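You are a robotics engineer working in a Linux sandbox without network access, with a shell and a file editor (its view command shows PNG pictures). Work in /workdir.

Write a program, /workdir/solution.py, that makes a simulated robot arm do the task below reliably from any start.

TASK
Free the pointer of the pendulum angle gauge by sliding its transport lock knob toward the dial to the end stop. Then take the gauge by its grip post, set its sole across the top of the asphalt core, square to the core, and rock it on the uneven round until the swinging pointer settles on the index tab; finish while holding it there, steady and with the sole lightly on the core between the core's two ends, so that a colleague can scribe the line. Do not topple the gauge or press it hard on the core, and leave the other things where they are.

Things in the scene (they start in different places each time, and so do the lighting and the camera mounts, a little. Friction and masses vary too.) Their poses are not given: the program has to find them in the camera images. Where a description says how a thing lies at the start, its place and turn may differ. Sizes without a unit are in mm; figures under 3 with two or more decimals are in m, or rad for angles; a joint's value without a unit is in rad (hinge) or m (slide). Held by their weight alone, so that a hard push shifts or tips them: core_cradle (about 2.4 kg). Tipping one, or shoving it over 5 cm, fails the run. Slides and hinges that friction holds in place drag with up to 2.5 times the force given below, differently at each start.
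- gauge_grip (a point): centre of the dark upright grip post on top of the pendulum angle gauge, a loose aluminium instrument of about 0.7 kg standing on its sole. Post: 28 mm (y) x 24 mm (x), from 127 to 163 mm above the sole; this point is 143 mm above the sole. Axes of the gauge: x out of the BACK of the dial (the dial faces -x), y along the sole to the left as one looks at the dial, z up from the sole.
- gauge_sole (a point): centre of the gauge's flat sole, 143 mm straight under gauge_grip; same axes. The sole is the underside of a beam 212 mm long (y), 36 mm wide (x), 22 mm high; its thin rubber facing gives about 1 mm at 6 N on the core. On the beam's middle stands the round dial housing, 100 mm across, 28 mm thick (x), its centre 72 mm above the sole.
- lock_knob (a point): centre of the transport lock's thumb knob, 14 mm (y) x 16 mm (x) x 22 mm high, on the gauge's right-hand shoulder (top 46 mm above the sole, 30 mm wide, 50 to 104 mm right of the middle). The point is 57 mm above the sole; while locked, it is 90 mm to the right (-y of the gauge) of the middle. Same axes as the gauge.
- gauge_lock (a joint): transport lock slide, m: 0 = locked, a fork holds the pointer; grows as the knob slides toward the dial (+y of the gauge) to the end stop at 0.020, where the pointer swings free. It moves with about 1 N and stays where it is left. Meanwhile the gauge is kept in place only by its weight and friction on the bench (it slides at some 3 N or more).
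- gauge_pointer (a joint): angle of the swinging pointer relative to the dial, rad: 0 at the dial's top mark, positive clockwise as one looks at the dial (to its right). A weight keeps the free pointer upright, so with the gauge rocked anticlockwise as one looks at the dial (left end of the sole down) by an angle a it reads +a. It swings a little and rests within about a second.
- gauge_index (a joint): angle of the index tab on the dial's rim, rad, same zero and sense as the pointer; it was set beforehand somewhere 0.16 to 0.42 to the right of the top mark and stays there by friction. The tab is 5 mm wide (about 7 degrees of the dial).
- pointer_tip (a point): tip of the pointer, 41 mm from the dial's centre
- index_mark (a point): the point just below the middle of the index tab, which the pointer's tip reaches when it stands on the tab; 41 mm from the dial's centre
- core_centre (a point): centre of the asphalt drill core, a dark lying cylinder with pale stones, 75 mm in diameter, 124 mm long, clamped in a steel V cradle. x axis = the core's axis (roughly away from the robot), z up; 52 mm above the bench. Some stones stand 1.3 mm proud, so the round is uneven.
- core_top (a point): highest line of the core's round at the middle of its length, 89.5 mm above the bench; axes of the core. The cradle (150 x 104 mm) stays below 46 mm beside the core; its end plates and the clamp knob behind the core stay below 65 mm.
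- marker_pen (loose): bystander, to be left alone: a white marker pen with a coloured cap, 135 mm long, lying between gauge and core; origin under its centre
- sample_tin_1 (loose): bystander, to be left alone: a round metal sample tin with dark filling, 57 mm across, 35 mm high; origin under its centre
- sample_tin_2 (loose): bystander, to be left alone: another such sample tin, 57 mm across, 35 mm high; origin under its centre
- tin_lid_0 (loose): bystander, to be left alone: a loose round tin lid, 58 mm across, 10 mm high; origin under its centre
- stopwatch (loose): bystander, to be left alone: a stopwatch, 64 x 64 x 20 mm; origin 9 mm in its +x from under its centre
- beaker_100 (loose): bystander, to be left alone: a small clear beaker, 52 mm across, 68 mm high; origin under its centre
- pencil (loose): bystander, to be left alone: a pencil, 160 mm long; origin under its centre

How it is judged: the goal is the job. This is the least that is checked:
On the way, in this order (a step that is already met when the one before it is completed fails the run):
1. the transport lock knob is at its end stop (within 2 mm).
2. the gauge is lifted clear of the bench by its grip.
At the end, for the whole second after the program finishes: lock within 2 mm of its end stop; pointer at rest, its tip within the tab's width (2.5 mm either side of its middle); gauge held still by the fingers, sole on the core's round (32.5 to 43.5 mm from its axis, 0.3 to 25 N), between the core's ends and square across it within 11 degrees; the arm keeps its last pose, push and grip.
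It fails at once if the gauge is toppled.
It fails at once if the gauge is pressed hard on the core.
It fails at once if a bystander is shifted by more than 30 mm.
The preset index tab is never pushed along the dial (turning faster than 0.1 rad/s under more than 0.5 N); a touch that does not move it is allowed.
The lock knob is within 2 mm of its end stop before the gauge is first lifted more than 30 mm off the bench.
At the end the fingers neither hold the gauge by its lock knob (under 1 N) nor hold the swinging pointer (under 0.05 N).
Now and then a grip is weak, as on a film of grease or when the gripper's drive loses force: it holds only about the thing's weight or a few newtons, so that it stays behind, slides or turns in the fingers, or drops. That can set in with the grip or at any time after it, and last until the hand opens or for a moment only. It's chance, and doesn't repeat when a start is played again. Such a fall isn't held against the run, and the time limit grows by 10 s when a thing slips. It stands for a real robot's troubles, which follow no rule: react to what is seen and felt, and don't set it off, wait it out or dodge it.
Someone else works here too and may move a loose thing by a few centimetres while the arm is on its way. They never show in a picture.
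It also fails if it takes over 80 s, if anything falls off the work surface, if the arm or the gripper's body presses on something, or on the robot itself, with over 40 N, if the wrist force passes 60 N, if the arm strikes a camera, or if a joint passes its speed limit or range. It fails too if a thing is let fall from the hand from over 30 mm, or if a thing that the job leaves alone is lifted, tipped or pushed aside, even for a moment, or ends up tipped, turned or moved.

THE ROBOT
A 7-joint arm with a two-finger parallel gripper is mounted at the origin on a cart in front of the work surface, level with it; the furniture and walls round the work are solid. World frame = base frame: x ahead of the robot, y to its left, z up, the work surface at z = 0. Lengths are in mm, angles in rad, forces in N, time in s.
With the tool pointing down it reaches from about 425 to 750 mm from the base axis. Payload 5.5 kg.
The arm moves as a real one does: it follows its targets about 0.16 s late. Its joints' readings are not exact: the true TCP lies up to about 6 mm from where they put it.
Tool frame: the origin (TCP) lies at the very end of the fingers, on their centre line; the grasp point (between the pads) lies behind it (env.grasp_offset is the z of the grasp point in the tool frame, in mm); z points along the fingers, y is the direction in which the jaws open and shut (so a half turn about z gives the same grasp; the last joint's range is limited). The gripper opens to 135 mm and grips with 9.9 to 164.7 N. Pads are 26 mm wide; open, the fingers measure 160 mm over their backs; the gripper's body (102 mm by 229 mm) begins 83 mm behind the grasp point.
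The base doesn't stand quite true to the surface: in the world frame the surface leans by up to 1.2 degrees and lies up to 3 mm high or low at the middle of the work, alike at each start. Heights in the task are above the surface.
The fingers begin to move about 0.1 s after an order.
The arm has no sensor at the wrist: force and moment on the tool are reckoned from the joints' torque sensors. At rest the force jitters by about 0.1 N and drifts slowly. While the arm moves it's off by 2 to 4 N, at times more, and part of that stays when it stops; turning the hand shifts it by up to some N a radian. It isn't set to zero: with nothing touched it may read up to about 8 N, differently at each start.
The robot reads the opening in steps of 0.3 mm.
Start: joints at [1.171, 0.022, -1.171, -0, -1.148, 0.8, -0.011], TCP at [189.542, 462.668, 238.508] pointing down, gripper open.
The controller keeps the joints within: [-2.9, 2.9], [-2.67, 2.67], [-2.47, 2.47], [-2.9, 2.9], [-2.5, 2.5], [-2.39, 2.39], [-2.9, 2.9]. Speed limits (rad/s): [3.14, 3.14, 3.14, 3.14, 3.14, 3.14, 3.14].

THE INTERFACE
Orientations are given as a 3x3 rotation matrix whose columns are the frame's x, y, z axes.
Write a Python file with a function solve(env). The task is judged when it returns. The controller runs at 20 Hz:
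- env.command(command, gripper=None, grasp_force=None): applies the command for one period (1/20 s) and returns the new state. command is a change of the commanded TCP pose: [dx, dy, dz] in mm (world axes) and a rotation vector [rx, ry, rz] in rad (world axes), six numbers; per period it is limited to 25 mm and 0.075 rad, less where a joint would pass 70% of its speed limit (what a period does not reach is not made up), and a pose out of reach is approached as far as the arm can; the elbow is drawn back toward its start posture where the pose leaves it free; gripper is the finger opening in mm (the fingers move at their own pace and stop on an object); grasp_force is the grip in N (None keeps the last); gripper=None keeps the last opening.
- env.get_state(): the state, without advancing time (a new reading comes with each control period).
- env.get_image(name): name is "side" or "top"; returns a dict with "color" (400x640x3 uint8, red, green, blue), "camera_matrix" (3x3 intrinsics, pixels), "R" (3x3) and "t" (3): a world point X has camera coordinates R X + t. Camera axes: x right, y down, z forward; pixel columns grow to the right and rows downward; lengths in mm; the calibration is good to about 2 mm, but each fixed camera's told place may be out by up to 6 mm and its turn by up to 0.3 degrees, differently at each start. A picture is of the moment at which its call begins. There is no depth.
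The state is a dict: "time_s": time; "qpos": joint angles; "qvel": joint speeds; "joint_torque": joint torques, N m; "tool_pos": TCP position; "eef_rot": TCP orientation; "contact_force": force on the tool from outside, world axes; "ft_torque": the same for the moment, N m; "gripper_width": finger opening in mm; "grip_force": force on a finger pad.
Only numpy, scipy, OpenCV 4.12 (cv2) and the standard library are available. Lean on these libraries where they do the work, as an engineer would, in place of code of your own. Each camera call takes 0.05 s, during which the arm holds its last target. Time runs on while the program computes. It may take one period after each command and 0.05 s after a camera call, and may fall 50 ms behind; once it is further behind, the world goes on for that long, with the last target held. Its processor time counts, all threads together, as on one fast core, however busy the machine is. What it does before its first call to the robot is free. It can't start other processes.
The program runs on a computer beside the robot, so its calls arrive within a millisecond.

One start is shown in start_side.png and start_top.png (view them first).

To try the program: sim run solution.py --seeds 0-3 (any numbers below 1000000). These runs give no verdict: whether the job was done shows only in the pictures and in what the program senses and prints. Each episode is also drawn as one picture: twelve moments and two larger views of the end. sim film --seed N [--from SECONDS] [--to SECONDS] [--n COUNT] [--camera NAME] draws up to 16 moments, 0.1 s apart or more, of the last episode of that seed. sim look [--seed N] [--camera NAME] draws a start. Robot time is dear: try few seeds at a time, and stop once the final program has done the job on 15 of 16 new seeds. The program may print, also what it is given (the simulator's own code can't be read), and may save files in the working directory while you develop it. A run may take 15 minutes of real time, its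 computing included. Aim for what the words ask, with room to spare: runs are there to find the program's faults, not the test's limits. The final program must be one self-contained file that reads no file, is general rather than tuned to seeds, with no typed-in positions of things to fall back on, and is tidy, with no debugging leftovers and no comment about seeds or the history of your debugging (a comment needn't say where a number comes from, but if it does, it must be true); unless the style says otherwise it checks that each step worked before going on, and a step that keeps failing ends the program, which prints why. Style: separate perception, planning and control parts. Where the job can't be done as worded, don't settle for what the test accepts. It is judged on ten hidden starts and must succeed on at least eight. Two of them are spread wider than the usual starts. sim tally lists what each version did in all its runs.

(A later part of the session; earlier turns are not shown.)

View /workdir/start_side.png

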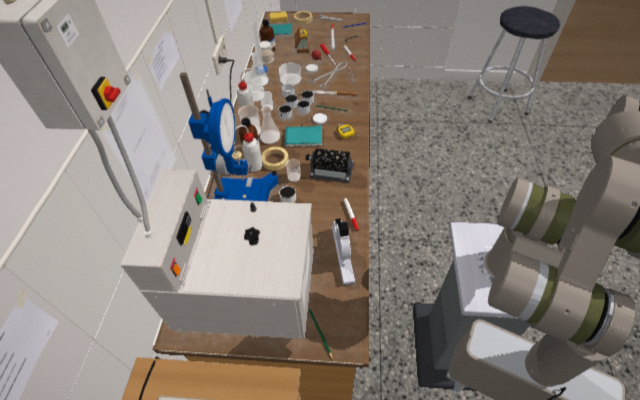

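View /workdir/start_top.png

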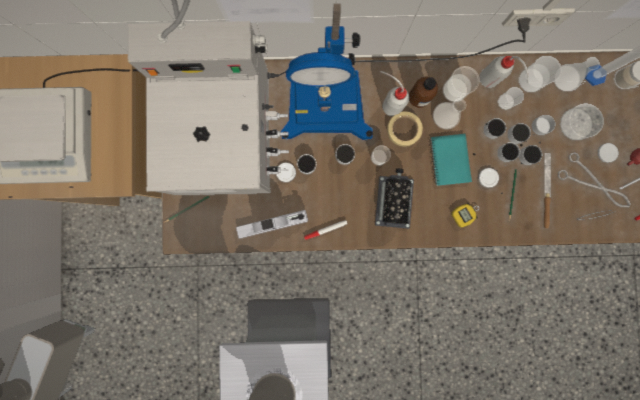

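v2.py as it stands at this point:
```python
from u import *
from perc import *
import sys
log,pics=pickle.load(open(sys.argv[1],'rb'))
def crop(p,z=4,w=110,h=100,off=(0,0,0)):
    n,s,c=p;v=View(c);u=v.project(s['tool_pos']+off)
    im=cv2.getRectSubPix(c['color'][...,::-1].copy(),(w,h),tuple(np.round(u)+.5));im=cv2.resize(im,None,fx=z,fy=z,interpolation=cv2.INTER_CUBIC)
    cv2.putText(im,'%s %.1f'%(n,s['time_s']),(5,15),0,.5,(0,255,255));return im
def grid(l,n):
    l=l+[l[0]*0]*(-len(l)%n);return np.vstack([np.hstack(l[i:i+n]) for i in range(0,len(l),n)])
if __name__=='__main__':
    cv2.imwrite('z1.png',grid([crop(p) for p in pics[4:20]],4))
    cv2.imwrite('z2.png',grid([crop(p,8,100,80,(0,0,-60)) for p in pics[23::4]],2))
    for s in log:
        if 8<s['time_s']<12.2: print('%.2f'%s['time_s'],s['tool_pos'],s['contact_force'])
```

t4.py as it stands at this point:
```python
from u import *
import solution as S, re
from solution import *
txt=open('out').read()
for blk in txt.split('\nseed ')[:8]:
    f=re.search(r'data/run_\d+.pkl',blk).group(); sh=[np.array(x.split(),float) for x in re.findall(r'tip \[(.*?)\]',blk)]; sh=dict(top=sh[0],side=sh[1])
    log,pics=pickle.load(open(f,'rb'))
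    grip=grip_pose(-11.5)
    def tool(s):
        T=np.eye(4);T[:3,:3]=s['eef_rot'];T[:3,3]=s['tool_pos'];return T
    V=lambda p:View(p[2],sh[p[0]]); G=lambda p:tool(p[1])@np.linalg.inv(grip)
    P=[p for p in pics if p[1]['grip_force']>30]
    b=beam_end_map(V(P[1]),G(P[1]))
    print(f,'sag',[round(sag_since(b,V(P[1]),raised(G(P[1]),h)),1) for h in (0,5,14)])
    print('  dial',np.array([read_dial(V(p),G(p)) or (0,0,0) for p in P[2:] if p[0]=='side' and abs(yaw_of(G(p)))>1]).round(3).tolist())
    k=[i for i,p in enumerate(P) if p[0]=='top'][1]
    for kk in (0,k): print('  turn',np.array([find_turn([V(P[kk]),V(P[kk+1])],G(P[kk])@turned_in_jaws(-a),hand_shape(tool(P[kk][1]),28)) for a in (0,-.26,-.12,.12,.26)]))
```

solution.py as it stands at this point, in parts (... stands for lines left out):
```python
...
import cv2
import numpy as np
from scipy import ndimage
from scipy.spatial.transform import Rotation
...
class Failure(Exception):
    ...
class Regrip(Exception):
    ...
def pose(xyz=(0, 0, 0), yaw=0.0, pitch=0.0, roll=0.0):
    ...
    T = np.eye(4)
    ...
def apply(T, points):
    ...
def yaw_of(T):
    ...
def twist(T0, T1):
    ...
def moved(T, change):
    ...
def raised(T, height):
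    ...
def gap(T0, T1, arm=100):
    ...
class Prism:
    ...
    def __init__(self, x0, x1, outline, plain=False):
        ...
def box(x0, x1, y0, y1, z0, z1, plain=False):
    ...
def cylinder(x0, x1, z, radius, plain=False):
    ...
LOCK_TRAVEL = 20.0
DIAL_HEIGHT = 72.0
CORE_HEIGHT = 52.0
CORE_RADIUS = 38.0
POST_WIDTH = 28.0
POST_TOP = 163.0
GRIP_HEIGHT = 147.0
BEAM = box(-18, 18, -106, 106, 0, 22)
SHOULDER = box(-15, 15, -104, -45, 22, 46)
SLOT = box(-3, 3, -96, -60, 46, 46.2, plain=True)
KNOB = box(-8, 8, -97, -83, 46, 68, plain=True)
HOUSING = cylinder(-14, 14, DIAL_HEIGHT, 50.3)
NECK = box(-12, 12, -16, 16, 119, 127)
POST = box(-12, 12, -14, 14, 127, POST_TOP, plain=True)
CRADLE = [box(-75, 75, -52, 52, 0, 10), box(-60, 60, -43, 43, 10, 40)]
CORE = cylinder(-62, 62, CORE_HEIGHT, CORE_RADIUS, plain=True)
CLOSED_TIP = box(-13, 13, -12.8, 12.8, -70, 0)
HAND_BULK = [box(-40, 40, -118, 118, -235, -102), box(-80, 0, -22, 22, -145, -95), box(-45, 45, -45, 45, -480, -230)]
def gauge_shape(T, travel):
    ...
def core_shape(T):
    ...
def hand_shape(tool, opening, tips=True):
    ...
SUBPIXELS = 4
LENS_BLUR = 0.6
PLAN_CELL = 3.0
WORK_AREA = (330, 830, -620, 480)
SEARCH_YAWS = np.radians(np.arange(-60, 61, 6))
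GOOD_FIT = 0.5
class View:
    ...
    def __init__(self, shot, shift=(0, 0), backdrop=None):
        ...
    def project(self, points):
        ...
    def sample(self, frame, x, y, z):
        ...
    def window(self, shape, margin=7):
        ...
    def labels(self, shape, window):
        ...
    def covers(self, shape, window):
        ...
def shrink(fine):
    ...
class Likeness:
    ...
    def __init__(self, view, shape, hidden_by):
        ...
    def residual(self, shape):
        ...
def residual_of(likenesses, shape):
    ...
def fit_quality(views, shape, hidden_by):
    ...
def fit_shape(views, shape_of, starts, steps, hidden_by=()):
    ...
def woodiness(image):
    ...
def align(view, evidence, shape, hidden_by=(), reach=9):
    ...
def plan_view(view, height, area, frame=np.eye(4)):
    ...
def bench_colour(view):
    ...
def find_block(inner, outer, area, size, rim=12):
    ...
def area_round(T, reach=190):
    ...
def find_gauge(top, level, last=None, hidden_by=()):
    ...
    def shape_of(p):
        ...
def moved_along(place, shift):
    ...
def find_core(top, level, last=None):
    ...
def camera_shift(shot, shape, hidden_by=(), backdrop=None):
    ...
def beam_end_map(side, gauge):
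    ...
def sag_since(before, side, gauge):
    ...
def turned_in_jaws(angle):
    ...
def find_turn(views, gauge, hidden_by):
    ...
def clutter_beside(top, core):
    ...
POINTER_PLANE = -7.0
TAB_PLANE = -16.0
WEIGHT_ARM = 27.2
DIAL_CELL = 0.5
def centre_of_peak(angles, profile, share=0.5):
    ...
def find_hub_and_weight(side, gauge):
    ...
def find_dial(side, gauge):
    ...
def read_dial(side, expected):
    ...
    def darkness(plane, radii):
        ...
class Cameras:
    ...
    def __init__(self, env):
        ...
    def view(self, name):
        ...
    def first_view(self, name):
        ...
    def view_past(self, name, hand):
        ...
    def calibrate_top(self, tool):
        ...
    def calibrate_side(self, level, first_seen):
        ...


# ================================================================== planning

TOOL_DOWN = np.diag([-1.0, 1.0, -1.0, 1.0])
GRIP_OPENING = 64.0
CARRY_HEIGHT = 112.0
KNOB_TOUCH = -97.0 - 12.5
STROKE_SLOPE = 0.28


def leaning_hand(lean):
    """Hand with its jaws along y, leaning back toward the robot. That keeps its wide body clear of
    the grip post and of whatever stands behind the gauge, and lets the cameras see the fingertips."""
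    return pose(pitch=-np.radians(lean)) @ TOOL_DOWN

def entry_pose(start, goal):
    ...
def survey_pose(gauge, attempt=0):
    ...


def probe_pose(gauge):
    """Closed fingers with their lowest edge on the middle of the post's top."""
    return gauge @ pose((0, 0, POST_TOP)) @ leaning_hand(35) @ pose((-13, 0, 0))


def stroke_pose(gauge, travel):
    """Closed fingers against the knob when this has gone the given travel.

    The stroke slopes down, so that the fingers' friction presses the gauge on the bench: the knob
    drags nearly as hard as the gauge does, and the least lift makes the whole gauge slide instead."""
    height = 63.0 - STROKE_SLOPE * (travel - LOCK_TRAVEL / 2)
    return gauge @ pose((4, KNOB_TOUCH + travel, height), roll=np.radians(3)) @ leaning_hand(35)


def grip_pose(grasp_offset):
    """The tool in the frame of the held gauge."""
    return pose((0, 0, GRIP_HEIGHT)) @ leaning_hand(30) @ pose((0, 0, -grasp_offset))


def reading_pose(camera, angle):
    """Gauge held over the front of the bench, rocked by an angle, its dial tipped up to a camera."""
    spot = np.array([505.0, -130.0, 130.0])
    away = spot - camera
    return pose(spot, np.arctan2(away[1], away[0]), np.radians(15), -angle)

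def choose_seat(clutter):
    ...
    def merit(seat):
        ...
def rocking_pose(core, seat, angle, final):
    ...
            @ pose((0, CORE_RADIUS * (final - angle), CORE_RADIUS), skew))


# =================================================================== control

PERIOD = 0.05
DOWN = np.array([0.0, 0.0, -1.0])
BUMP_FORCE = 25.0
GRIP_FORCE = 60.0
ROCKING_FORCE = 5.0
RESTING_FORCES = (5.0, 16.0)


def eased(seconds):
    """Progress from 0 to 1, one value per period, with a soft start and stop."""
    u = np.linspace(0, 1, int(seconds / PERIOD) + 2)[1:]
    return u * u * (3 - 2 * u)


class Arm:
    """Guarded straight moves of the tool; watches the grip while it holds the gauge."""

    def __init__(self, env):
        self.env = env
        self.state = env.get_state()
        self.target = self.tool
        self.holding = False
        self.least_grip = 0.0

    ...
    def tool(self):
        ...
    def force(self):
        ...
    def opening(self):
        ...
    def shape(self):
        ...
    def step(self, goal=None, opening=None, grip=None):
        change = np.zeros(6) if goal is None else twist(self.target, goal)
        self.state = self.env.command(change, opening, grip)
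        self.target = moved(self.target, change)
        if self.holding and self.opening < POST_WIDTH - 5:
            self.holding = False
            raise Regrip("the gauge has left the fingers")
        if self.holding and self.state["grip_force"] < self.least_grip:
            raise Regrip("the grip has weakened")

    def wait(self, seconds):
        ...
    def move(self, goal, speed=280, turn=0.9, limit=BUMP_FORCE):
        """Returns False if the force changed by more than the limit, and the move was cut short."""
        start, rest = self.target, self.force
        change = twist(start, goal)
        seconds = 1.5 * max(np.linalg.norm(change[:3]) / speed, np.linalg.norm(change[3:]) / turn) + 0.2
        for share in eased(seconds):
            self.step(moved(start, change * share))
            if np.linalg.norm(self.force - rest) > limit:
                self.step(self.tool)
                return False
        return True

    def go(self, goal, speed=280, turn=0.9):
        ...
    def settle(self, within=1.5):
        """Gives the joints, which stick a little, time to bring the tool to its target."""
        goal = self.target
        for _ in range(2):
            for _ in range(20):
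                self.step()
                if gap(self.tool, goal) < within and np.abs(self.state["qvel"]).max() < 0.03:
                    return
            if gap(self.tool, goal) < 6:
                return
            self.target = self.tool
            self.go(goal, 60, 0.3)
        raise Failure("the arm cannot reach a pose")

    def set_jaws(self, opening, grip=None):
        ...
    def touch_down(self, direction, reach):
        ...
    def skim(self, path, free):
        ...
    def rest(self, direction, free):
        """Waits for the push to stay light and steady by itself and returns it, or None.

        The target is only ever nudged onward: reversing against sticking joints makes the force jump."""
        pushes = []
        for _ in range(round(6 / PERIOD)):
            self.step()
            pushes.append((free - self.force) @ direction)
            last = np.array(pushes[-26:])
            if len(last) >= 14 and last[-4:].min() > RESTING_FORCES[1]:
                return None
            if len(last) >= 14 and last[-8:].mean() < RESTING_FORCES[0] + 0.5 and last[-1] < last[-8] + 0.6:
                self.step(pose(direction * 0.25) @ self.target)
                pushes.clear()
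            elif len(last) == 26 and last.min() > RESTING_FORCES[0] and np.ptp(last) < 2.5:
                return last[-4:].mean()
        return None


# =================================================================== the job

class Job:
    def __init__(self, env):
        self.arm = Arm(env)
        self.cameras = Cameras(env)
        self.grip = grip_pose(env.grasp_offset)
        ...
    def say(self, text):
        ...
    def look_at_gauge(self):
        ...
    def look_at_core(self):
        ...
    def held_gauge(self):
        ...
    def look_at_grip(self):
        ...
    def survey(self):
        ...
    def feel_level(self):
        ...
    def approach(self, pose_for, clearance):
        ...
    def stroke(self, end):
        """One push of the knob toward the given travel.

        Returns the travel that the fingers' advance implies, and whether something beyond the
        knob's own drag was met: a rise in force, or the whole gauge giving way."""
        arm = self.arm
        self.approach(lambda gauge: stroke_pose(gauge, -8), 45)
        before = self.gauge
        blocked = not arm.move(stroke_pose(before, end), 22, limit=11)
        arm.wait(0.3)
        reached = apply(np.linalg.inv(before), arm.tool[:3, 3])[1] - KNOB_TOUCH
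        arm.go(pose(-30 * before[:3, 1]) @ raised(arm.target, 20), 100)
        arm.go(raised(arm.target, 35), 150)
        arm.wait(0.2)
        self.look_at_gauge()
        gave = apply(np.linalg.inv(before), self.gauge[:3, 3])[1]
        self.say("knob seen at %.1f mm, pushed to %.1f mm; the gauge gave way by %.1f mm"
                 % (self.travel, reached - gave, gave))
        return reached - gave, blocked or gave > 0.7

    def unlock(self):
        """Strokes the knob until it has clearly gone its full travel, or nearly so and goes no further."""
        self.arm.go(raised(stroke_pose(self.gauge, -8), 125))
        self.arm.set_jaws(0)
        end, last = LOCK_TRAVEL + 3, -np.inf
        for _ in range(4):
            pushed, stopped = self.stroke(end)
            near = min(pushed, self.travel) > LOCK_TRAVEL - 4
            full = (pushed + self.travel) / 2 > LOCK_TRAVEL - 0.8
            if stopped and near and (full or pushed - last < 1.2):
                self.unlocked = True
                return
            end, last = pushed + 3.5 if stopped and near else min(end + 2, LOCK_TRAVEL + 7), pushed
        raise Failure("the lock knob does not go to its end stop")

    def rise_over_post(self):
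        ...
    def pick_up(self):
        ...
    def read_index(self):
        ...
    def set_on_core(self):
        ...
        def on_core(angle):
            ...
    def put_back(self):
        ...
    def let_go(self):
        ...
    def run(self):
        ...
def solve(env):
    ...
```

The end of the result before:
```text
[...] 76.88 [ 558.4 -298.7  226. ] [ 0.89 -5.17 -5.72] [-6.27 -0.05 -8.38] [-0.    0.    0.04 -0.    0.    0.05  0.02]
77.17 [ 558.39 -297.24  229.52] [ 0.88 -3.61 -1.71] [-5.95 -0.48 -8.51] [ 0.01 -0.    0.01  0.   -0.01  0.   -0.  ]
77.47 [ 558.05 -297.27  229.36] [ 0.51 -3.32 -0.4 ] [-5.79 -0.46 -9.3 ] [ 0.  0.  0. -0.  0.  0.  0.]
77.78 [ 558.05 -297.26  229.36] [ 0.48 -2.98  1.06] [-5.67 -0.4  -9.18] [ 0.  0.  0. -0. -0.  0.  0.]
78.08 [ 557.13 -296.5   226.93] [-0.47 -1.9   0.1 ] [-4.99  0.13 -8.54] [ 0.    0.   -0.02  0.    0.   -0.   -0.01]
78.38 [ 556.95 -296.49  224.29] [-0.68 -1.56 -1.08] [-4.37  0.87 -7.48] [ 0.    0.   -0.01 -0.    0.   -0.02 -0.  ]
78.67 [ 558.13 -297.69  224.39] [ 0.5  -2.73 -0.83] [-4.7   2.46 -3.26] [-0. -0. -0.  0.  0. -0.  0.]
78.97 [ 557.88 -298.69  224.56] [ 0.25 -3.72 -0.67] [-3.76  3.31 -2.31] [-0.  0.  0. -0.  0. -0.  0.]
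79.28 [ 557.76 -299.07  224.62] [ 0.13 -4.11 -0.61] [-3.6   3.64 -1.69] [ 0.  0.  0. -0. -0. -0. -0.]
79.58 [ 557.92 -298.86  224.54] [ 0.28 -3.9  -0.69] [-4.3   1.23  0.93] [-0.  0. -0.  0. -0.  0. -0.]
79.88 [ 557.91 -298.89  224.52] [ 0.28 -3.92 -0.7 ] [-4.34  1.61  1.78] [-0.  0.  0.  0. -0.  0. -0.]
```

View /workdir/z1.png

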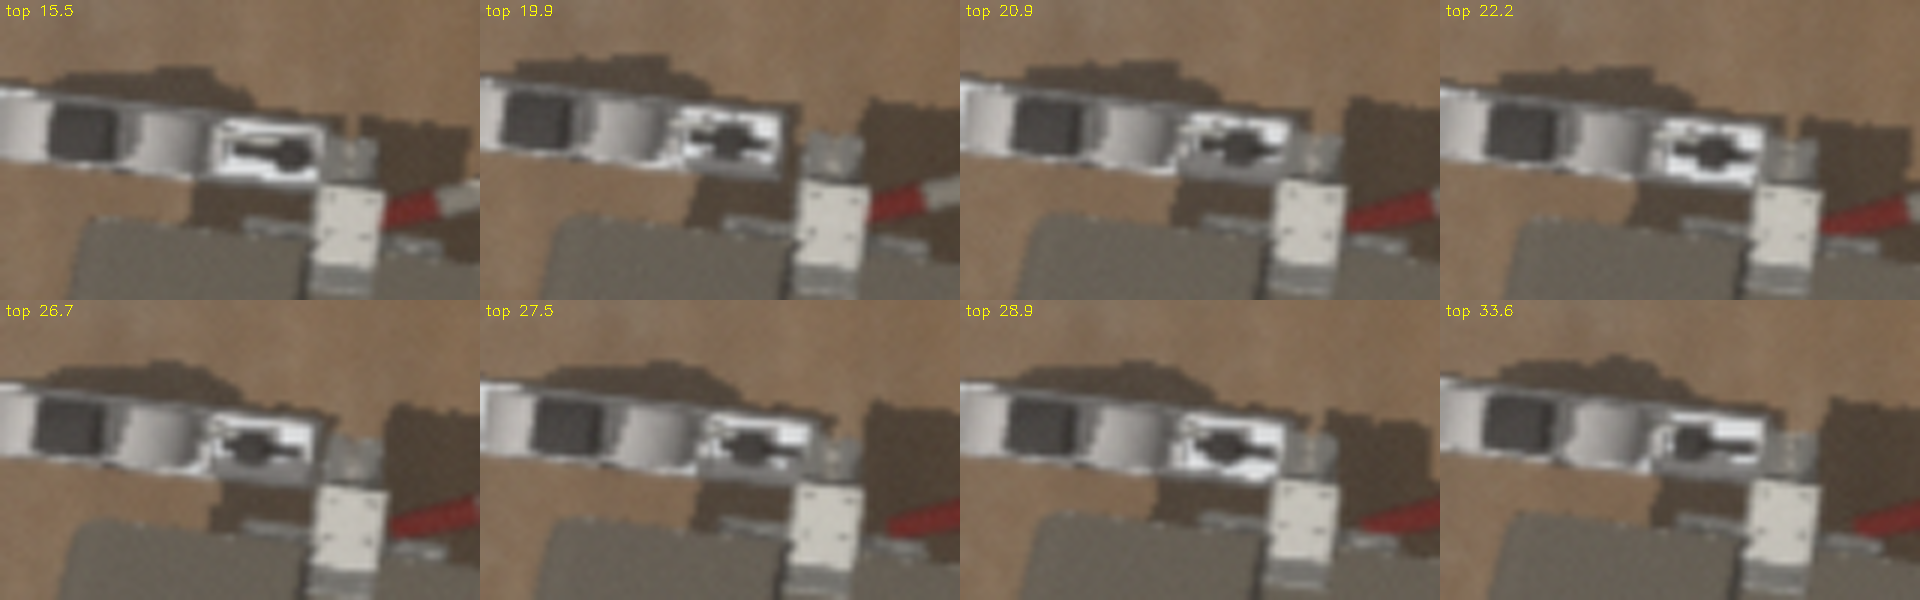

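```bash
cd /workdir; python3 - <<'E'
s=open('solution.py').read()
def sub(a,b):
    global s
    assert s.count(a)==1,a
    s=s.replace(a,b)
def rep(a,b,new):
    global s
    i=s.index(a); j=s.index(b,i) if b else len(s); s=s[:i]+new+s[j:]
sub('''        seconds = 1.5 * max(np.linalg.norm(change[:3]) / speed, np.linalg.norm(change[3:]) / turn) + 0.2
''','''        distance, angle = np.linalg.norm(change[:3]), np.linalg.norm(change[3:])
        swing = abs(wrist_bearing(goal) - wrist_bearing(start))
        seconds = 1.5 * max(distance / speed, angle / turn, (1.5 * swing + angle) / JOINT_SPEED) + 0.2
''')
sub('''class Arm:''','''def wrist_bearing(tool):
    """Direction of the wrist from the base axis, which the first and last joints have to follow."""
    x, y, _ = apply(tool, (0, 0, -415))
    return np.arctan2(y, x)


class Arm:''')
sub("BUMP_FORCE = 25.0\n","JOINT_SPEED = 1.5\nCLIPPED_JOINT_SPEED = 2.05\nBUMP_FORCE = 25.0\n")
sub("        self.holding = False\n        self.least_grip = 0.0\n","        self.clipped = False\n        self.holding = False\n        self.least_grip = 0.0\n")
sub('''        self.target = moved(self.target, change)
''','''        self.target = moved(self.target, change)
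        self.clipped |= np.abs(self.state["qvel"]).max() > CLIPPED_JOINT_SPEED
''')
sub('''time to bring the tool to its target."""''','''time to bring the tool to its target.

        Makes up for any part of a move that the controller left out."""''')
sub('''            if gap(self.tool, goal) < 6:
                return
            self.target = self.tool
''','''            if gap(self.tool, goal) < 6 and not self.clipped:
                return
            self.target, self.clipped = self.tool, False
''')
open('solution.py','w').write(s)
E
i=0; for V in "3 9 0" "-15 22 0" "-15 10 0"; do set -- $V; i=$((i+1)); python3 - $1 $2 > rf$i.py <<'E'
import sys
s=open('solution.py').read()
roll,v=float(sys.argv[1]),sys.argv[2]
if roll<0:
    s=s.replace('''    return gauge @ pose((4, KNOB_TOUCH + travel, height), roll=np.radians(3)) @ leaning_hand(35)''','''    height+=2
    return gauge @ pose((4, KNOB_TOUCH + travel-0.45-(68-height)*0.268, height), roll=np.radians(%g)) @ leaning_hand(35)'''%roll)
s=s.replace("end), 22, limit","end), %s, limit"%v).replace("        return reached - gave, blocked","        raise Failure(str(blocked))\n        return reached - gave, blocked")
print(s)
E
sim run rf$i.py --seeds 35 > o$i & done; wait; cat o1 o2 o3
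```

```text
seed 35: ran (25.2 s, 0.95 s of it while the program computed)
  peaks (forces smoothed over 0.04 s; joint_speed as a share of its limit): {'wrist_N': 5.14, 'joint_speed': 0.4}; upsets: ['angle_gauge was moved 22 mm at 3.4 s']
  printed:
     23.7 s  knob seen at 13.6 mm, pushed to 14.1 mm; the gauge gave way by 9.3 mm
    Stopped: False
seed 35 drawn, picture: /workdir/pics/film_67_35.png
1 run
seed 35: ran (21.13 s, 1.03 s of it while the program computed)
  peaks (forces smoothed over 0.04 s; joint_speed as a share of its limit): {'wrist_N': 5.15, 'joint_speed': 0.4}; upsets: ['angle_gauge was moved 22 mm at 3.5 s']
  printed:
     19.7 s  knob seen at 0.0 mm, pushed to 18.9 mm; the gauge gave way by 2.2 mm
    Stopped: False
seed 35 drawn, picture: /workdir/pics/film_66_35.png
1 run
seed 35: ran (23.57 s, 1.02 s of it while the program computed)
  peaks (forces smoothed over 0.04 s; joint_speed as a share of its limit): {'wrist_N': 5.13, 'joint_speed': 0.4}; upsets: ['angle_gauge was moved 22 mm at 3.4 s']
  printed:
     22.1 s  knob seen at 0.0 mm, pushed to 18.9 mm; the gauge gave way by 2.3 mm
    Stopped: False
seed 35 drawn, picture: /workdir/pics/film_68_35.png
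1 run
```

```bash
cd /workdir; python3 - <<'E'
s=open('solution.py').read()
def sub(a,b):
    global s
    assert s.count(a)==1,a
    s=s.replace(a,b)
def rep(a,b,new):
    global s
    i=s.index(a); j=s.index(b,i) if b else len(s); s=s[:i]+new+s[j:]
sub("KNOB_TOUCH = -97.0 - 12.5\nSTROKE_SLOPE = 0.28\n","FINGER_THICKNESS = 12.5\nOVERHANG = np.radians(15)\nKNOB_EDGE = pose((3, -97, 68), roll=-OVERHANG)\n")
rep("def stroke_pose","def grip_pose",'''def stroke_pose(gauge, travel):
    """Closed fingers against the knob's top edge when it has gone the given travel.

    The knob drags nearly as hard as the whole gauge does on the bench. So the fingers overhang it
    and slide down along the stroke, both of which press the gauge on the bench."""
    below_edge = 3.3 + 0.22 * travel
    return gauge @ pose((0, travel, 0)) @ KNOB_EDGE @ pose((0, -FINGER_THICKNESS, -below_edge)) @ leaning_hand(35)


def stroke_travel(gauge, tool):
    """Travel of the knob at which the closed fingers of a tool pose touch it."""
    return (apply(np.linalg.inv(gauge @ KNOB_EDGE), tool[:3, 3])[1] + FINGER_THICKNESS) / np.cos(OVERHANG)


''')
sub("reached = apply(np.linalg.inv(before), arm.tool[:3, 3])[1] - KNOB_TOUCH","reached = stroke_travel(before, arm.tool)")
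sub('''        arm.go(pose(-30 * before[:3, 1]) @ raised(arm.target, 20), 100)
        arm.go(raised(arm.target, 35), 150)
''','''        arm.go(pose(-20 * before[:3, 1]) @ raised(arm.target, 22), 100)
        arm.go(pose(-45 * before[:3, 1]) @ raised(arm.target, 35), 150)
''')
open('solution.py','w').write(s)
E
cat solution.py dev.py > r.py; sim run r.py --seeds 35,36,32,4,40-43 | tee out| grep -v "drawn\|printed\|shift";  python3 - data/run_2520.pkl <<'E'
from v2 import *
import re
o=[]
for f in re.findall(r'data/run_\d+.pkl',open('out').read()):
    log,pics=pickle.load(open(f,'rb'))
    P=[p for p in pics if p[0]=='top' and p[1]['eef_rot'][2,1]**2>.04 and p[1]['gripper_width']<5]
    o+=[crop(p,4,110,60,(0,50,0)) for p in P[1:3]]
cv2.imwrite('z1.png',grid(o,4))
E
```

View /workdir/z1.png

```text
seed 35: ran (49.9 s, 1.35 s of it while the program computed)
  peaks (forces smoothed over 0.04 s; joint_speed as a share of its limit): {'wrist_N': 7.46, 'joint_speed': 0.41}; upsets: ['angle_gauge was moved 22 mm at 3.5 s']
     19.9 s  knob seen at 18.9 mm, pushed to 21.0 mm; the gauge gave way by 2.3 mm
     30.6 s  rocked by 0.290: pointer 0.285, tab 0.372
     31.8 s  rocked by 0.372: pointer 0.373, tab 0.375
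     47.4 s  holding the gauge on the core at 0.375 rad with 7.6 N
       gauge [525.86   6.63  -1.52] -0.12 core [ 539.02 -361.35] 0.10 along (0, 0) after 0.4..3.8
       qmax 2.32 rise [4.  3.7 3.6 4.3 3.4 3.3 3.3 3.2]
       touches 2 h 4.1 peak 10.4
       data/run_2763.pkl
seed 36: ran (65.64 s, 2.59 s of it while the program computed)
  peaks (forces smoothed over 0.04 s; joint_speed as a share of its limit): {'wrist_N': 8.8, 'joint_speed': 0.49}
     21.1 s  knob seen at 16.6 mm, pushed to 16.2 mm; the gauge gave way by 7.1 mm
     27.5 s  knob seen at 19.6 mm, pushed to 19.6 mm; the gauge gave way by 0.2 mm
     34.2 s  knob seen at 20.3 mm, pushed to 20.4 mm; the gauge gave way by 1.2 mm
     45.1 s  rocked by 0.290: pointer 0.287, tab 0.223
     46.3 s  rocked by 0.223: pointer 0.221, tab 0.221
     63.1 s  holding the gauge on the core at 0.221 rad with 13.8 N
       gauge [503.41 -26.43  -1.81] -0.39 core [ 554.57 -334.58] 0.09 along (0, 0) after -0.4..-0.1
       qmax 2.33 rise [2.8 3.3 2.8 3.  2.5 2.7 2.5 3. ]
       touches 2 h 3.7 peak 12.7
       data/run_2767.pkl
seed 32: ran (49.0 s, 1.6 s of it while the program computed)
  peaks (forces smoothed over 0.04 s; joint_speed as a share of its limit): {'wrist_N': 8.91, 'joint_speed': 0.49}
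     20.5 s  knob seen at 20.4 mm, pushed to 18.5 mm; the gauge gave way by 3.6 mm
     31.7 s  rocked by 0.290: pointer 0.287, tab 0.292
     46.5 s  holding the gauge on the core at 0.292 rad with 7.6 N
       gauge [525.19  78.68  -3.19] -0.38 core [ 569.98 -333.9 ] -0.26 along (0, 0) after 0.0..3.8
       qmax 2.21 rise [1.1 0.9 0.8 0.7]
       touches 2 h 4.7 peak 6.9
       data/run_2768.pkl
seed 4: ran (49.9 s, 1.25 s of it while the program computed)
  peaks (forces smoothed over 0.04 s; joint_speed as a share of its limit): {'wrist_N': 7.82, 'joint_speed': 0.45}
     20.0 s  knob seen at 18.7 mm, pushed to 20.4 mm; the gauge gave way by 3.0 mm
     30.5 s  rocked by 0.290: pointer 0.282, tab 0.380
     31.8 s  rocked by 0.380: pointer 0.371, tab 0.386
     47.4 s  holding the gauge on the core at 0.386 rad with 7.2 N
       gauge [504.    17.85  -1.75] -0.18 core [ 533.87 -360.21] -0.31 along (0, 0) after -4.6..-0.0
       qmax 2.35 rise [2.8 2.7 2.5 2.7 3.4 3.  3.2 3. ]
       touches 2 h 4.1 peak 7.4
       data/run_2765.pkl
seed 40: ran (59.43 s, 1.63 s of it while the program computed)
  peaks (forces smoothed over 0.04 s; joint_speed as a share of its limit): {'wrist_N': 9.02, 'joint_speed': 0.4}
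     20.1 s  knob seen at 20.6 mm, pushed to 22.8 mm; the gauge gave way by 0.1 mm
     26.7 s  knob seen at 20.3 mm, pushed to 22.9 mm; the gauge gave way by 2.0 mm
     37.1 s  rocked by 0.290: pointer 0.286, tab 0.321
     38.2 s  rocked by 0.321: pointer 0.315, tab 0.320
     56.9 s  holding the gauge on the core at 0.320 rad with 13.1 N
       gauge [488.53 -43.6   -0.71] -0.16 core [ 522.41 -341.35] -0.09 along (0, 0) after -0.0..0.2
       qmax 2.39 rise [5.2 5.8 5.9 5.5 5.4 5.6 5.2 5.7]
       touches 2 h 3.2 peak 13.0
       data/run_2796.pkl
seed 41: ran (55.6 s, 1.55 s of it while the program computed)
  peaks (forces smoothed over 0.04 s; joint_speed as a share of its limit): {'wrist_N': 8.82, 'joint_speed': 0.41}; upsets: ['angle_gauge was moved 15 mm at 3.4 s']
     19.3 s  knob seen at 20.2 mm, pushed to 22.6 mm; the gauge gave way by 0.3 mm
     25.9 s  knob seen at 19.5 mm, pushed to 22.7 mm; the gauge gave way by 2.1 mm
     36.4 s  rocked by 0.290: pointer 0.279, tab 0.256
     37.5 s  rocked by 0.256: pointer 0.254, tab 0.258
     53.1 s  holding the gauge on the core at 0.258 rad with 7.8 N
       gauge [501.63  46.08  -0.76] 0.21 core [ 516.24 -387.77] -0.07 along (0, 0) after -0.1..9.3
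       qmax 2.33 rise [4.2 4.4 4.4 4.4 4.3 4.4 4.3 4.5]
       touches 2 h 3.9 peak 7.9
       data/run_2805.pkl
seed 42: ran (59.45 s, 1.6 s of it while the program computed)
  peaks (forces smoothed over 0.04 s; joint_speed as a share of its limit): {'wrist_N': 9.33, 'joint_speed': 0.41}
     19.8 s  knob seen at 21.4 mm, pushed to 22.4 mm; the gauge gave way by 0.6 mm
     26.6 s  knob seen at 20.3 mm, pushed to 22.4 mm; the gauge gave way by 2.0 mm
     36.7 s  rocked by 0.290: pointer 0.281, tab 0.278
     56.9 s  holding the gauge on the core at 0.278 rad with 15.9 N
       gauge [544.59 -25.86  -1.23] -0.07 core [ 517.33 -390.21] -0.01 along (0, 0) after -0.2..0.1
       qmax 2.27 rise [4.6 4.6 4.9 5.3]
       touches 3 h 4.1 peak 17.8
       data/run_2814.pkl
seed 43: ran (49.44 s, 1.29 s of it while the program computed)
  peaks (forces smoothed over 0.04 s; joint_speed as a share of its limit): {'wrist_N': 7.36, 'joint_speed': 0.4}
     19.5 s  knob seen at 18.8 mm, pushed to 21.2 mm; the gauge gave way by 1.7 mm
     30.4 s  rocked by 0.290: pointer 0.293, tab 0.275
     46.9 s  holding the gauge on the core at 0.275 rad with 10.6 N
       gauge [520.44  96.31  -1.94] 0.10 core [ 624.09 -310.09] -0.25 along (26, 0) after -0.1..0.2
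       qmax 2.32 rise [1.2 1.7 1.4 1.5]
       touches 2 h 2.1 peak 11.8
       data/run_2823.pkl
8 run
```

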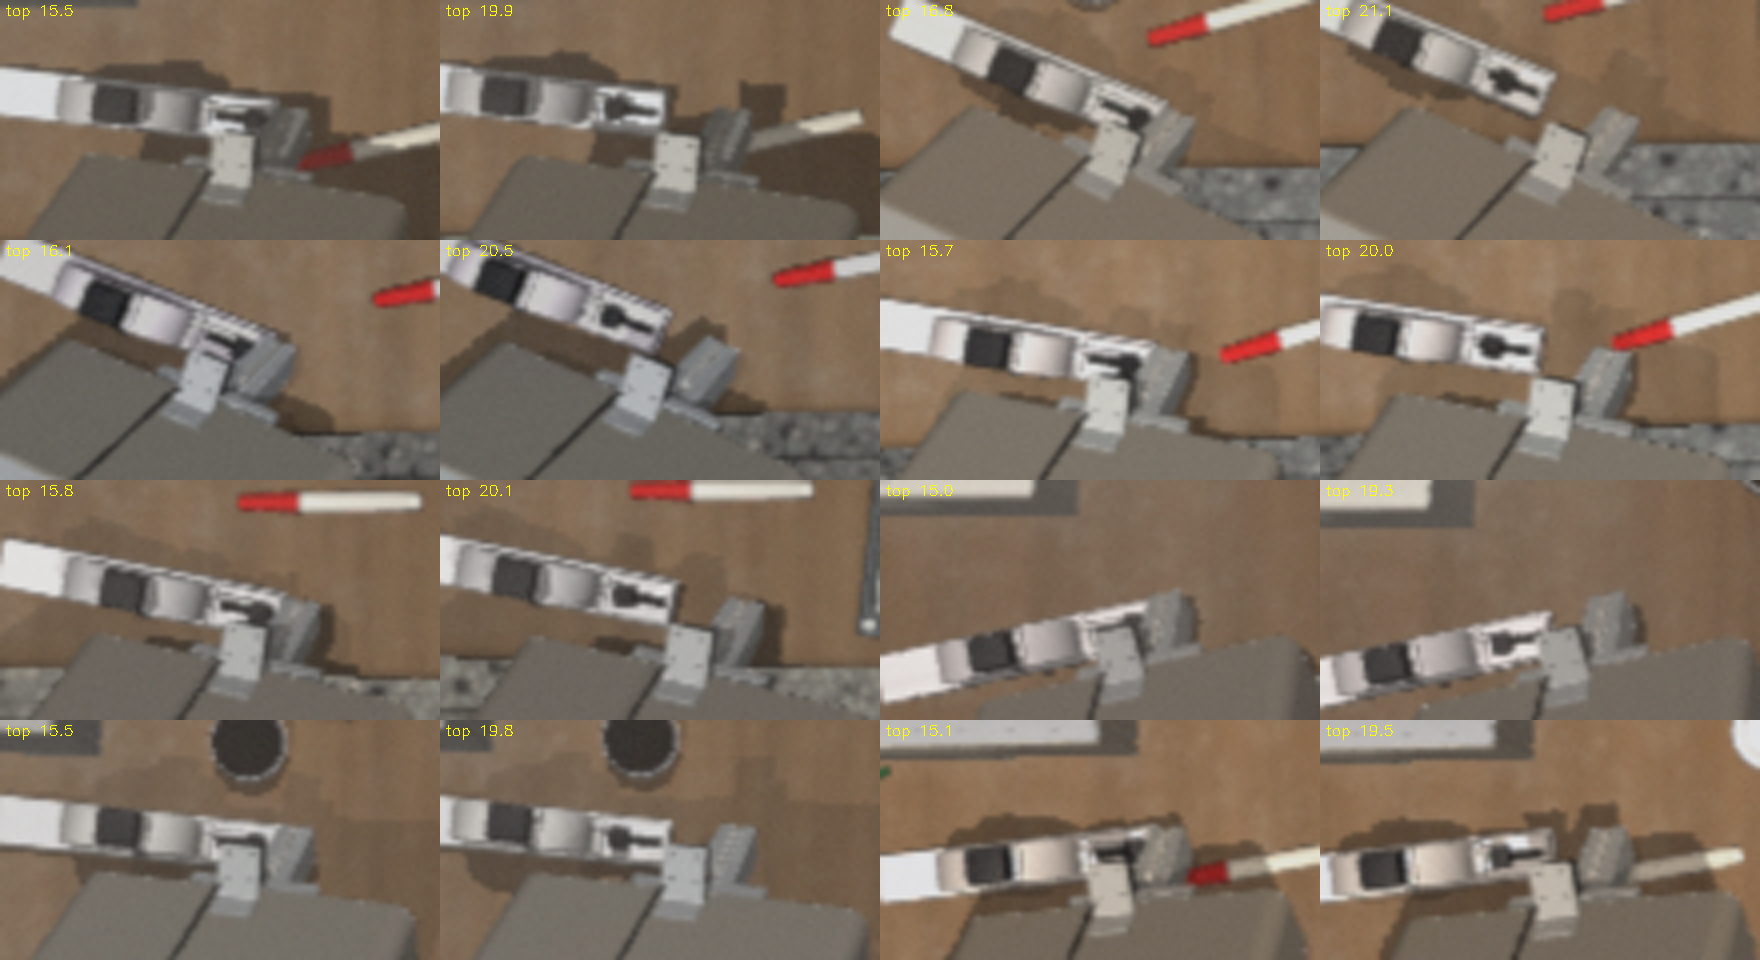

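```bash
cd /workdir; python3 - data/run_2767.pkl <<'E'
from v2 import *
c=np.cumsum([s['cmd'][:3] for s in log],0)+[189.542, 462.668, 238.508]
for s,ci in list(zip(log,c))[::2]:
    if 16.8<s['time_s']<19.5: print('%.2f'%s['time_s'],s['tool_pos'],s['tool_pos']-ci,s['contact_force'])
s=open('solution.py').read()
def sub(a,b):
    global s
    assert s.count(a)==1,a
    s=s.replace(a,b)
def rep(a,b,new):
    global s
    i=s.index(a); j=s.index(b,i) if b else len(s); s=s[:i]+new+s[j:]
sub("pose((3, -97, 68)","pose((3, -96, 68)")
rep("        end, last = LOCK_TRAVEL + 3",'        raise Failure("the lock knob','''        end, last = LOCK_TRAVEL + 3.5, -np.inf
        for _ in range(4):
            pushed, stopped = self.stroke(end)
            short = LOCK_TRAVEL - (pushed + self.travel) / 2
            agreed = min(pushed, self.travel) > LOCK_TRAVEL - 3.5
            if stopped and agreed and (short < 0.8 or (short < 2 and pushed - last < 1.2)):
                self.unlocked = True
                return
            end, last = end + (0 if stopped else 2), pushed
''')
rep("        pushes = []\n        for _ in range(round(6",'# =================================================================== the job','''        least, most = RESTING_FORCES
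        pushes = []
        for _ in range(round(8 / PERIOD)):
            self.step()
            pushes.append((free - self.force) @ direction)
            waited, last = len(pushes) * PERIOD, np.array(pushes[-24:])
            if waited < 0.7:
                continue
            push, steady = last[-6:].mean(), np.ptp(last) < 2.5
            if self.state["time_s"] > HURRY_TIME and steady and least / 2 < push < most + 4:
                return push
            if push > most:
                return None
            if push < least + 0.5 and last[-1] < last[-8] + 0.6:
                self.step(pose(direction * 0.25) @ self.target)
                pushes.clear()
            elif waited > 2.6 and steady and last.min() > least:
                return push
        return None


''')
sub("RESTING_FORCES = (5.0, 16.0)\n","RESTING_FORCES = (5.0, 17.0)\nHURRY_TIME = 75.0\n")
open('solution.py','w').write(s)
E
cat solution.py dev.py > r.py; sim run r.py --seeds 36,44-50 | tee out| grep -v "drawn\|printed\|shift"
```

```text
16.95 [ 456.78 -142.58   68.61] [0.17 0.06 0.14] [-4.37 -0.8  -0.63]
17.05 [ 456.84 -142.5    68.55] [ 0.1  -0.17  0.15] [-4.35 -0.89 -0.54]
17.15 [ 456.88 -142.29   68.33] [-0.11 -0.53  0.08] [-4.32 -0.75 -0.08]
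17.25 [ 456.89 -141.9    67.94] [-0.46 -0.97 -0.11] [-4.07 -0.56 -0.59]
17.35 [ 456.93 -141.29   67.39] [-0.86 -1.41 -0.4 ] [-4.33 -0.51 -0.39]
17.45 [ 456.98 -140.5    66.69] [-1.34 -1.85 -0.79] [-4.38 -0.42 -0.55]
17.55 [ 457.45 -139.29   65.96] [-1.48 -2.04 -1.19] [-4.75 -0.64 -0.51]
17.65 [ 458.38 -137.63   65.22] [-1.2  -1.91 -1.55] [-5.28 -0.15 -1.06]
17.75 [ 459.27 -135.94   64.64] [-1.01 -1.86 -1.73] [-6.35 -1.1  -0.9 ]
17.85 [ 459.63 -134.82   64.89] [-1.39 -2.47 -1.06] [-6.2 -1.5 -1.8]
17.95 [ 460.5  -133.19   65.16] [-1.28 -2.6  -0.35] [-6.05 -1.17 -1.2 ]
18.05 [ 461.4  -131.39   65.19] [-1.15 -2.59  0.11] [-6.5  -1.16 -2.03]
18.15 [ 462.24 -129.63   65.07] [-1.07 -2.62  0.43] [-5.88 -1.48 -1.97]
18.25 [ 463.11 -127.89   64.9 ] [-0.95 -2.62  0.7 ] [-6.71 -1.43  0.07]
18.35 [ 463.93 -126.15   64.68] [-0.85 -2.57  0.89] [-5.66 -1.22  1.94]
18.45 [ 464.74 -124.39   64.31] [-0.72 -2.4   0.91] [-4.81 -1.5   2.04]
18.55 [ 465.43 -122.74   63.88] [-0.66 -2.21  0.83] [-4.35 -1.52  1.79]
18.65 [ 466.02 -121.22   63.43] [-0.64 -2.02  0.71] [-5.4  -1.56  2.1 ]
18.75 [ 466.53 -119.85   63.02] [-0.62 -1.79  0.58] [-5.98 -1.94  2.17]
18.85 [ 466.99 -118.63   62.66] [-0.56 -1.52  0.45] [-6.93 -2.32  2.42]
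18.95 [ 467.39 -117.61   62.37] [-0.47 -1.2   0.33] [-6.4  -2.71  2.14]
19.05 [ 467.71 -116.8    62.15] [-0.34 -0.84  0.22] [-6.23 -2.64  2.07]
19.15 [ 467.93 -116.24   62.  ] [-0.18 -0.43  0.11] [-6.66 -2.89  1.33]
19.25 [ 468.06 -115.93   61.92] [-0.05 -0.12  0.03] [-6.88 -2.63  1.56]
19.35 [ 468.14 -115.8    61.91] [0.03 0.01 0.02] [-7.11 -2.86  1.87]
19.45 [ 468.17 -115.73   61.88] [ 0.06  0.08 -0.01] [-6.88 -2.92  1.83]
seed 36: ran (59.05 s, 2.05 s of it while the program computed)
  peaks (forces smoothed over 0.04 s; joint_speed as a share of its limit): {'wrist_N': 10.75, 'joint_speed': 0.49}
     21.0 s  knob seen at 18.1 mm, pushed to 16.9 mm; the gauge gave way by 6.9 mm
     27.7 s  knob seen at 20.5 mm, pushed to 19.3 mm; the gauge gave way by 3.9 mm
     38.5 s  rocked by 0.290: pointer 0.286, tab 0.228
     39.8 s  rocked by 0.228: pointer 0.231, tab 0.217
     56.5 s  holding the gauge on the core at 0.217 rad with 15.2 N
       gauge [504.66 -24.32  -1.82] -0.39 core [ 554.54 -334.56] 0.09 along (0, 0) after 0.0..0.4
       qmax 2.33 rise [2.5 2.5 2.6 2.5 2.6 2.7 2.7 2.8]
       touches 2 h 4.0 peak 16.2
       data/run_2929.pkl
seed 44: ran (49.65 s, 1.4 s of it while the program computed)
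  peaks (forces smoothed over 0.04 s; joint_speed as a share of its limit): {'wrist_N': 7.91, 'joint_speed': 0.4}
     19.4 s  knob seen at 22.3 mm, pushed to 21.4 mm; the gauge gave way by 2.0 mm
     29.8 s  rocked by 0.290: pointer 0.284, tab 0.336
     31.0 s  rocked by 0.336: pointer 0.334, tab 0.336
     47.1 s  holding the gauge on the core at 0.336 rad with 6.8 N
       gauge [544.89  19.74  -1.02] 0.23 core [ 556.84 -265.67] -0.21 along (0, 0) after -0.0..0.2
       qmax 2.23 rise [5.3 5.6 6.2 5.9 5.5 5.5 5.4 5.7]
       touches 2 h 2.5 peak 9.6
       data/run_2926.pkl
seed 45: ran (51.58 s, 1.13 s of it while the program computed)
  peaks (forces smoothed over 0.04 s; joint_speed as a share of its limit): {'wrist_N': 10.06, 'joint_speed': 0.4}
     19.0 s  knob seen at 30.3 mm, pushed to 20.5 mm; the gauge gave way by 3.3 mm
     30.1 s  rocked by 0.290: pointer 0.270, tab 0.261
     31.3 s  rocked by 0.261: pointer 0.244, tab 0.268
     49.0 s  holding the gauge on the core at 0.268 rad with 12.3 N
       gauge [478.34 149.81  -2.23] 0.12 core [ 550.11 -404.39] -0.08 along (0, 0) after -0.2..2.4
       qmax 2.36 rise [0.3 0.1 0.1 0.1 0.3 0.4 0.3 0.3]
       touches 2 h 4.9 peak 16.4
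       data/run_2927.pkl
seed 46: ran (71.02 s, 2.32 s of it while the program computed)
  peaks (forces smoothed over 0.04 s; joint_speed as a share of its limit): {'wrist_N': 7.45, 'joint_speed': 0.41}
     19.8 s  knob seen at 15.0 mm, pushed to 22.7 mm; the gauge gave way by 0.7 mm
     26.7 s  knob seen at 0.0 mm, pushed to 22.6 mm; the gauge gave way by 2.6 mm
     33.6 s  knob seen at 0.0 mm, pushed to 22.8 mm; the gauge gave way by 2.4 mm
     40.7 s  knob seen at 26.9 mm, pushed to 22.9 mm; the gauge gave way by 2.3 mm
     51.7 s  rocked by 0.290: pointer 0.286, tab 0.291
     68.4 s  holding the gauge on the core at 0.291 rad with 11.6 N
       gauge [516.13 132.35  -2.18] 0.14 core [ 559.59 -389.93] 0.03 along (0, 0) after -0.2..0.2
       qmax 2.31 rise [5.2 5.5 5.8 5.5]
       touches 2 h 4.7 peak 11.4
       data/run_2932.pkl
seed 47: ran (50.15 s, 1.25 s of it while the program computed)
  peaks (forces smoothed over 0.04 s; joint_speed as a share of its limit): {'wrist_N': 8.61, 'joint_speed': 0.44}
     20.0 s  knob seen at 19.6 mm, pushed to 19.9 mm; the gauge gave way by 2.8 mm
     30.7 s  rocked by 0.290: pointer 0.285, tab 0.297
     47.6 s  holding the gauge on the core at 0.297 rad with 13.2 N
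       gauge [519.96  46.83  -2.24] -0.17 core [ 574.54 -345.56] 0.07 along (0, 0) after -0.1..0.2
       qmax 2.31 rise [1.9 2.  2.  1.9]
       touches 2 h 4.2 peak 13.9
       data/run_2958.pkl
seed 48: ran (63.04 s, 1.94 s of it while the program computed)
  peaks (forces smoothed over 0.04 s; joint_speed as a share of its limit): {'wrist_N': 10.39, 'joint_speed': 0.49}; upsets: ['angle_gauge was moved 16 mm at 3.4 s']
     20.5 s  knob seen at 20.1 mm, pushed to 18.7 mm; the gauge gave way by 3.5 mm
     24.8 s  the grip has weakened
     30.1 s  the grip has weakened
     42.1 s  rocked by 0.290: pointer 0.283, tab 0.335
     43.3 s  rocked by 0.335: pointer 0.331, tab 0.339
     60.5 s  holding the gauge on the core at 0.339 rad with 11.7 N
       gauge [507.82  97.82  -3.16] -0.32 core [ 564.46 -336.3 ] -0.15 along (0, 0) after -0.1..0.1
       qmax 2.24 rise [1.7 1.6 1.2 1.4 1.7 1.8 1.4 1.7]
       touches 2 h 4.8 peak 14.5
       data/run_2966.pkl
seed 49: ran (65.37 s, 1.97 s of it while the program computed)
  peaks (forces smoothed over 0.04 s; joint_speed as a share of its limit): {'wrist_N': 8.88, 'joint_speed': 0.42}; upsets: ['angle_gauge was moved 26 mm at 6.1 s']
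     20.2 s  knob seen at 15.0 mm, pushed to 21.9 mm; the gauge gave way by 1.3 mm
     26.7 s  knob seen at 0.0 mm, pushed to 22.0 mm; the gauge gave way by 1.3 mm
     33.3 s  knob seen at 20.4 mm, pushed to 22.0 mm; the gauge gave way by 1.3 mm
     44.2 s  rocked by 0.290: pointer 0.286, tab 0.274
     62.9 s  holding the gauge on the core at 0.274 rad with 13.3 N
       gauge [526.13 102.78  -1.48] 0.33 core [ 588.87 -317.58] 0.11 along (0, 0) after -0.3..0.1
       qmax 2.27 rise [1.7 1.6 1.8 1.8]
       touches 2 h 3.3 peak 13.9
       data/run_2974.pkl
seed 50: stopped at 7.22 s: the force at the wrist passed 60 N (7.22 s, 0.74 s of it while the program computed)
  peaks (forces smoothed over 0.04 s; joint_speed as a share of its limit): {'wrist_N': 75.72, 'joint_speed': 0.26}
       data/run_2984.pkl
8 run
```

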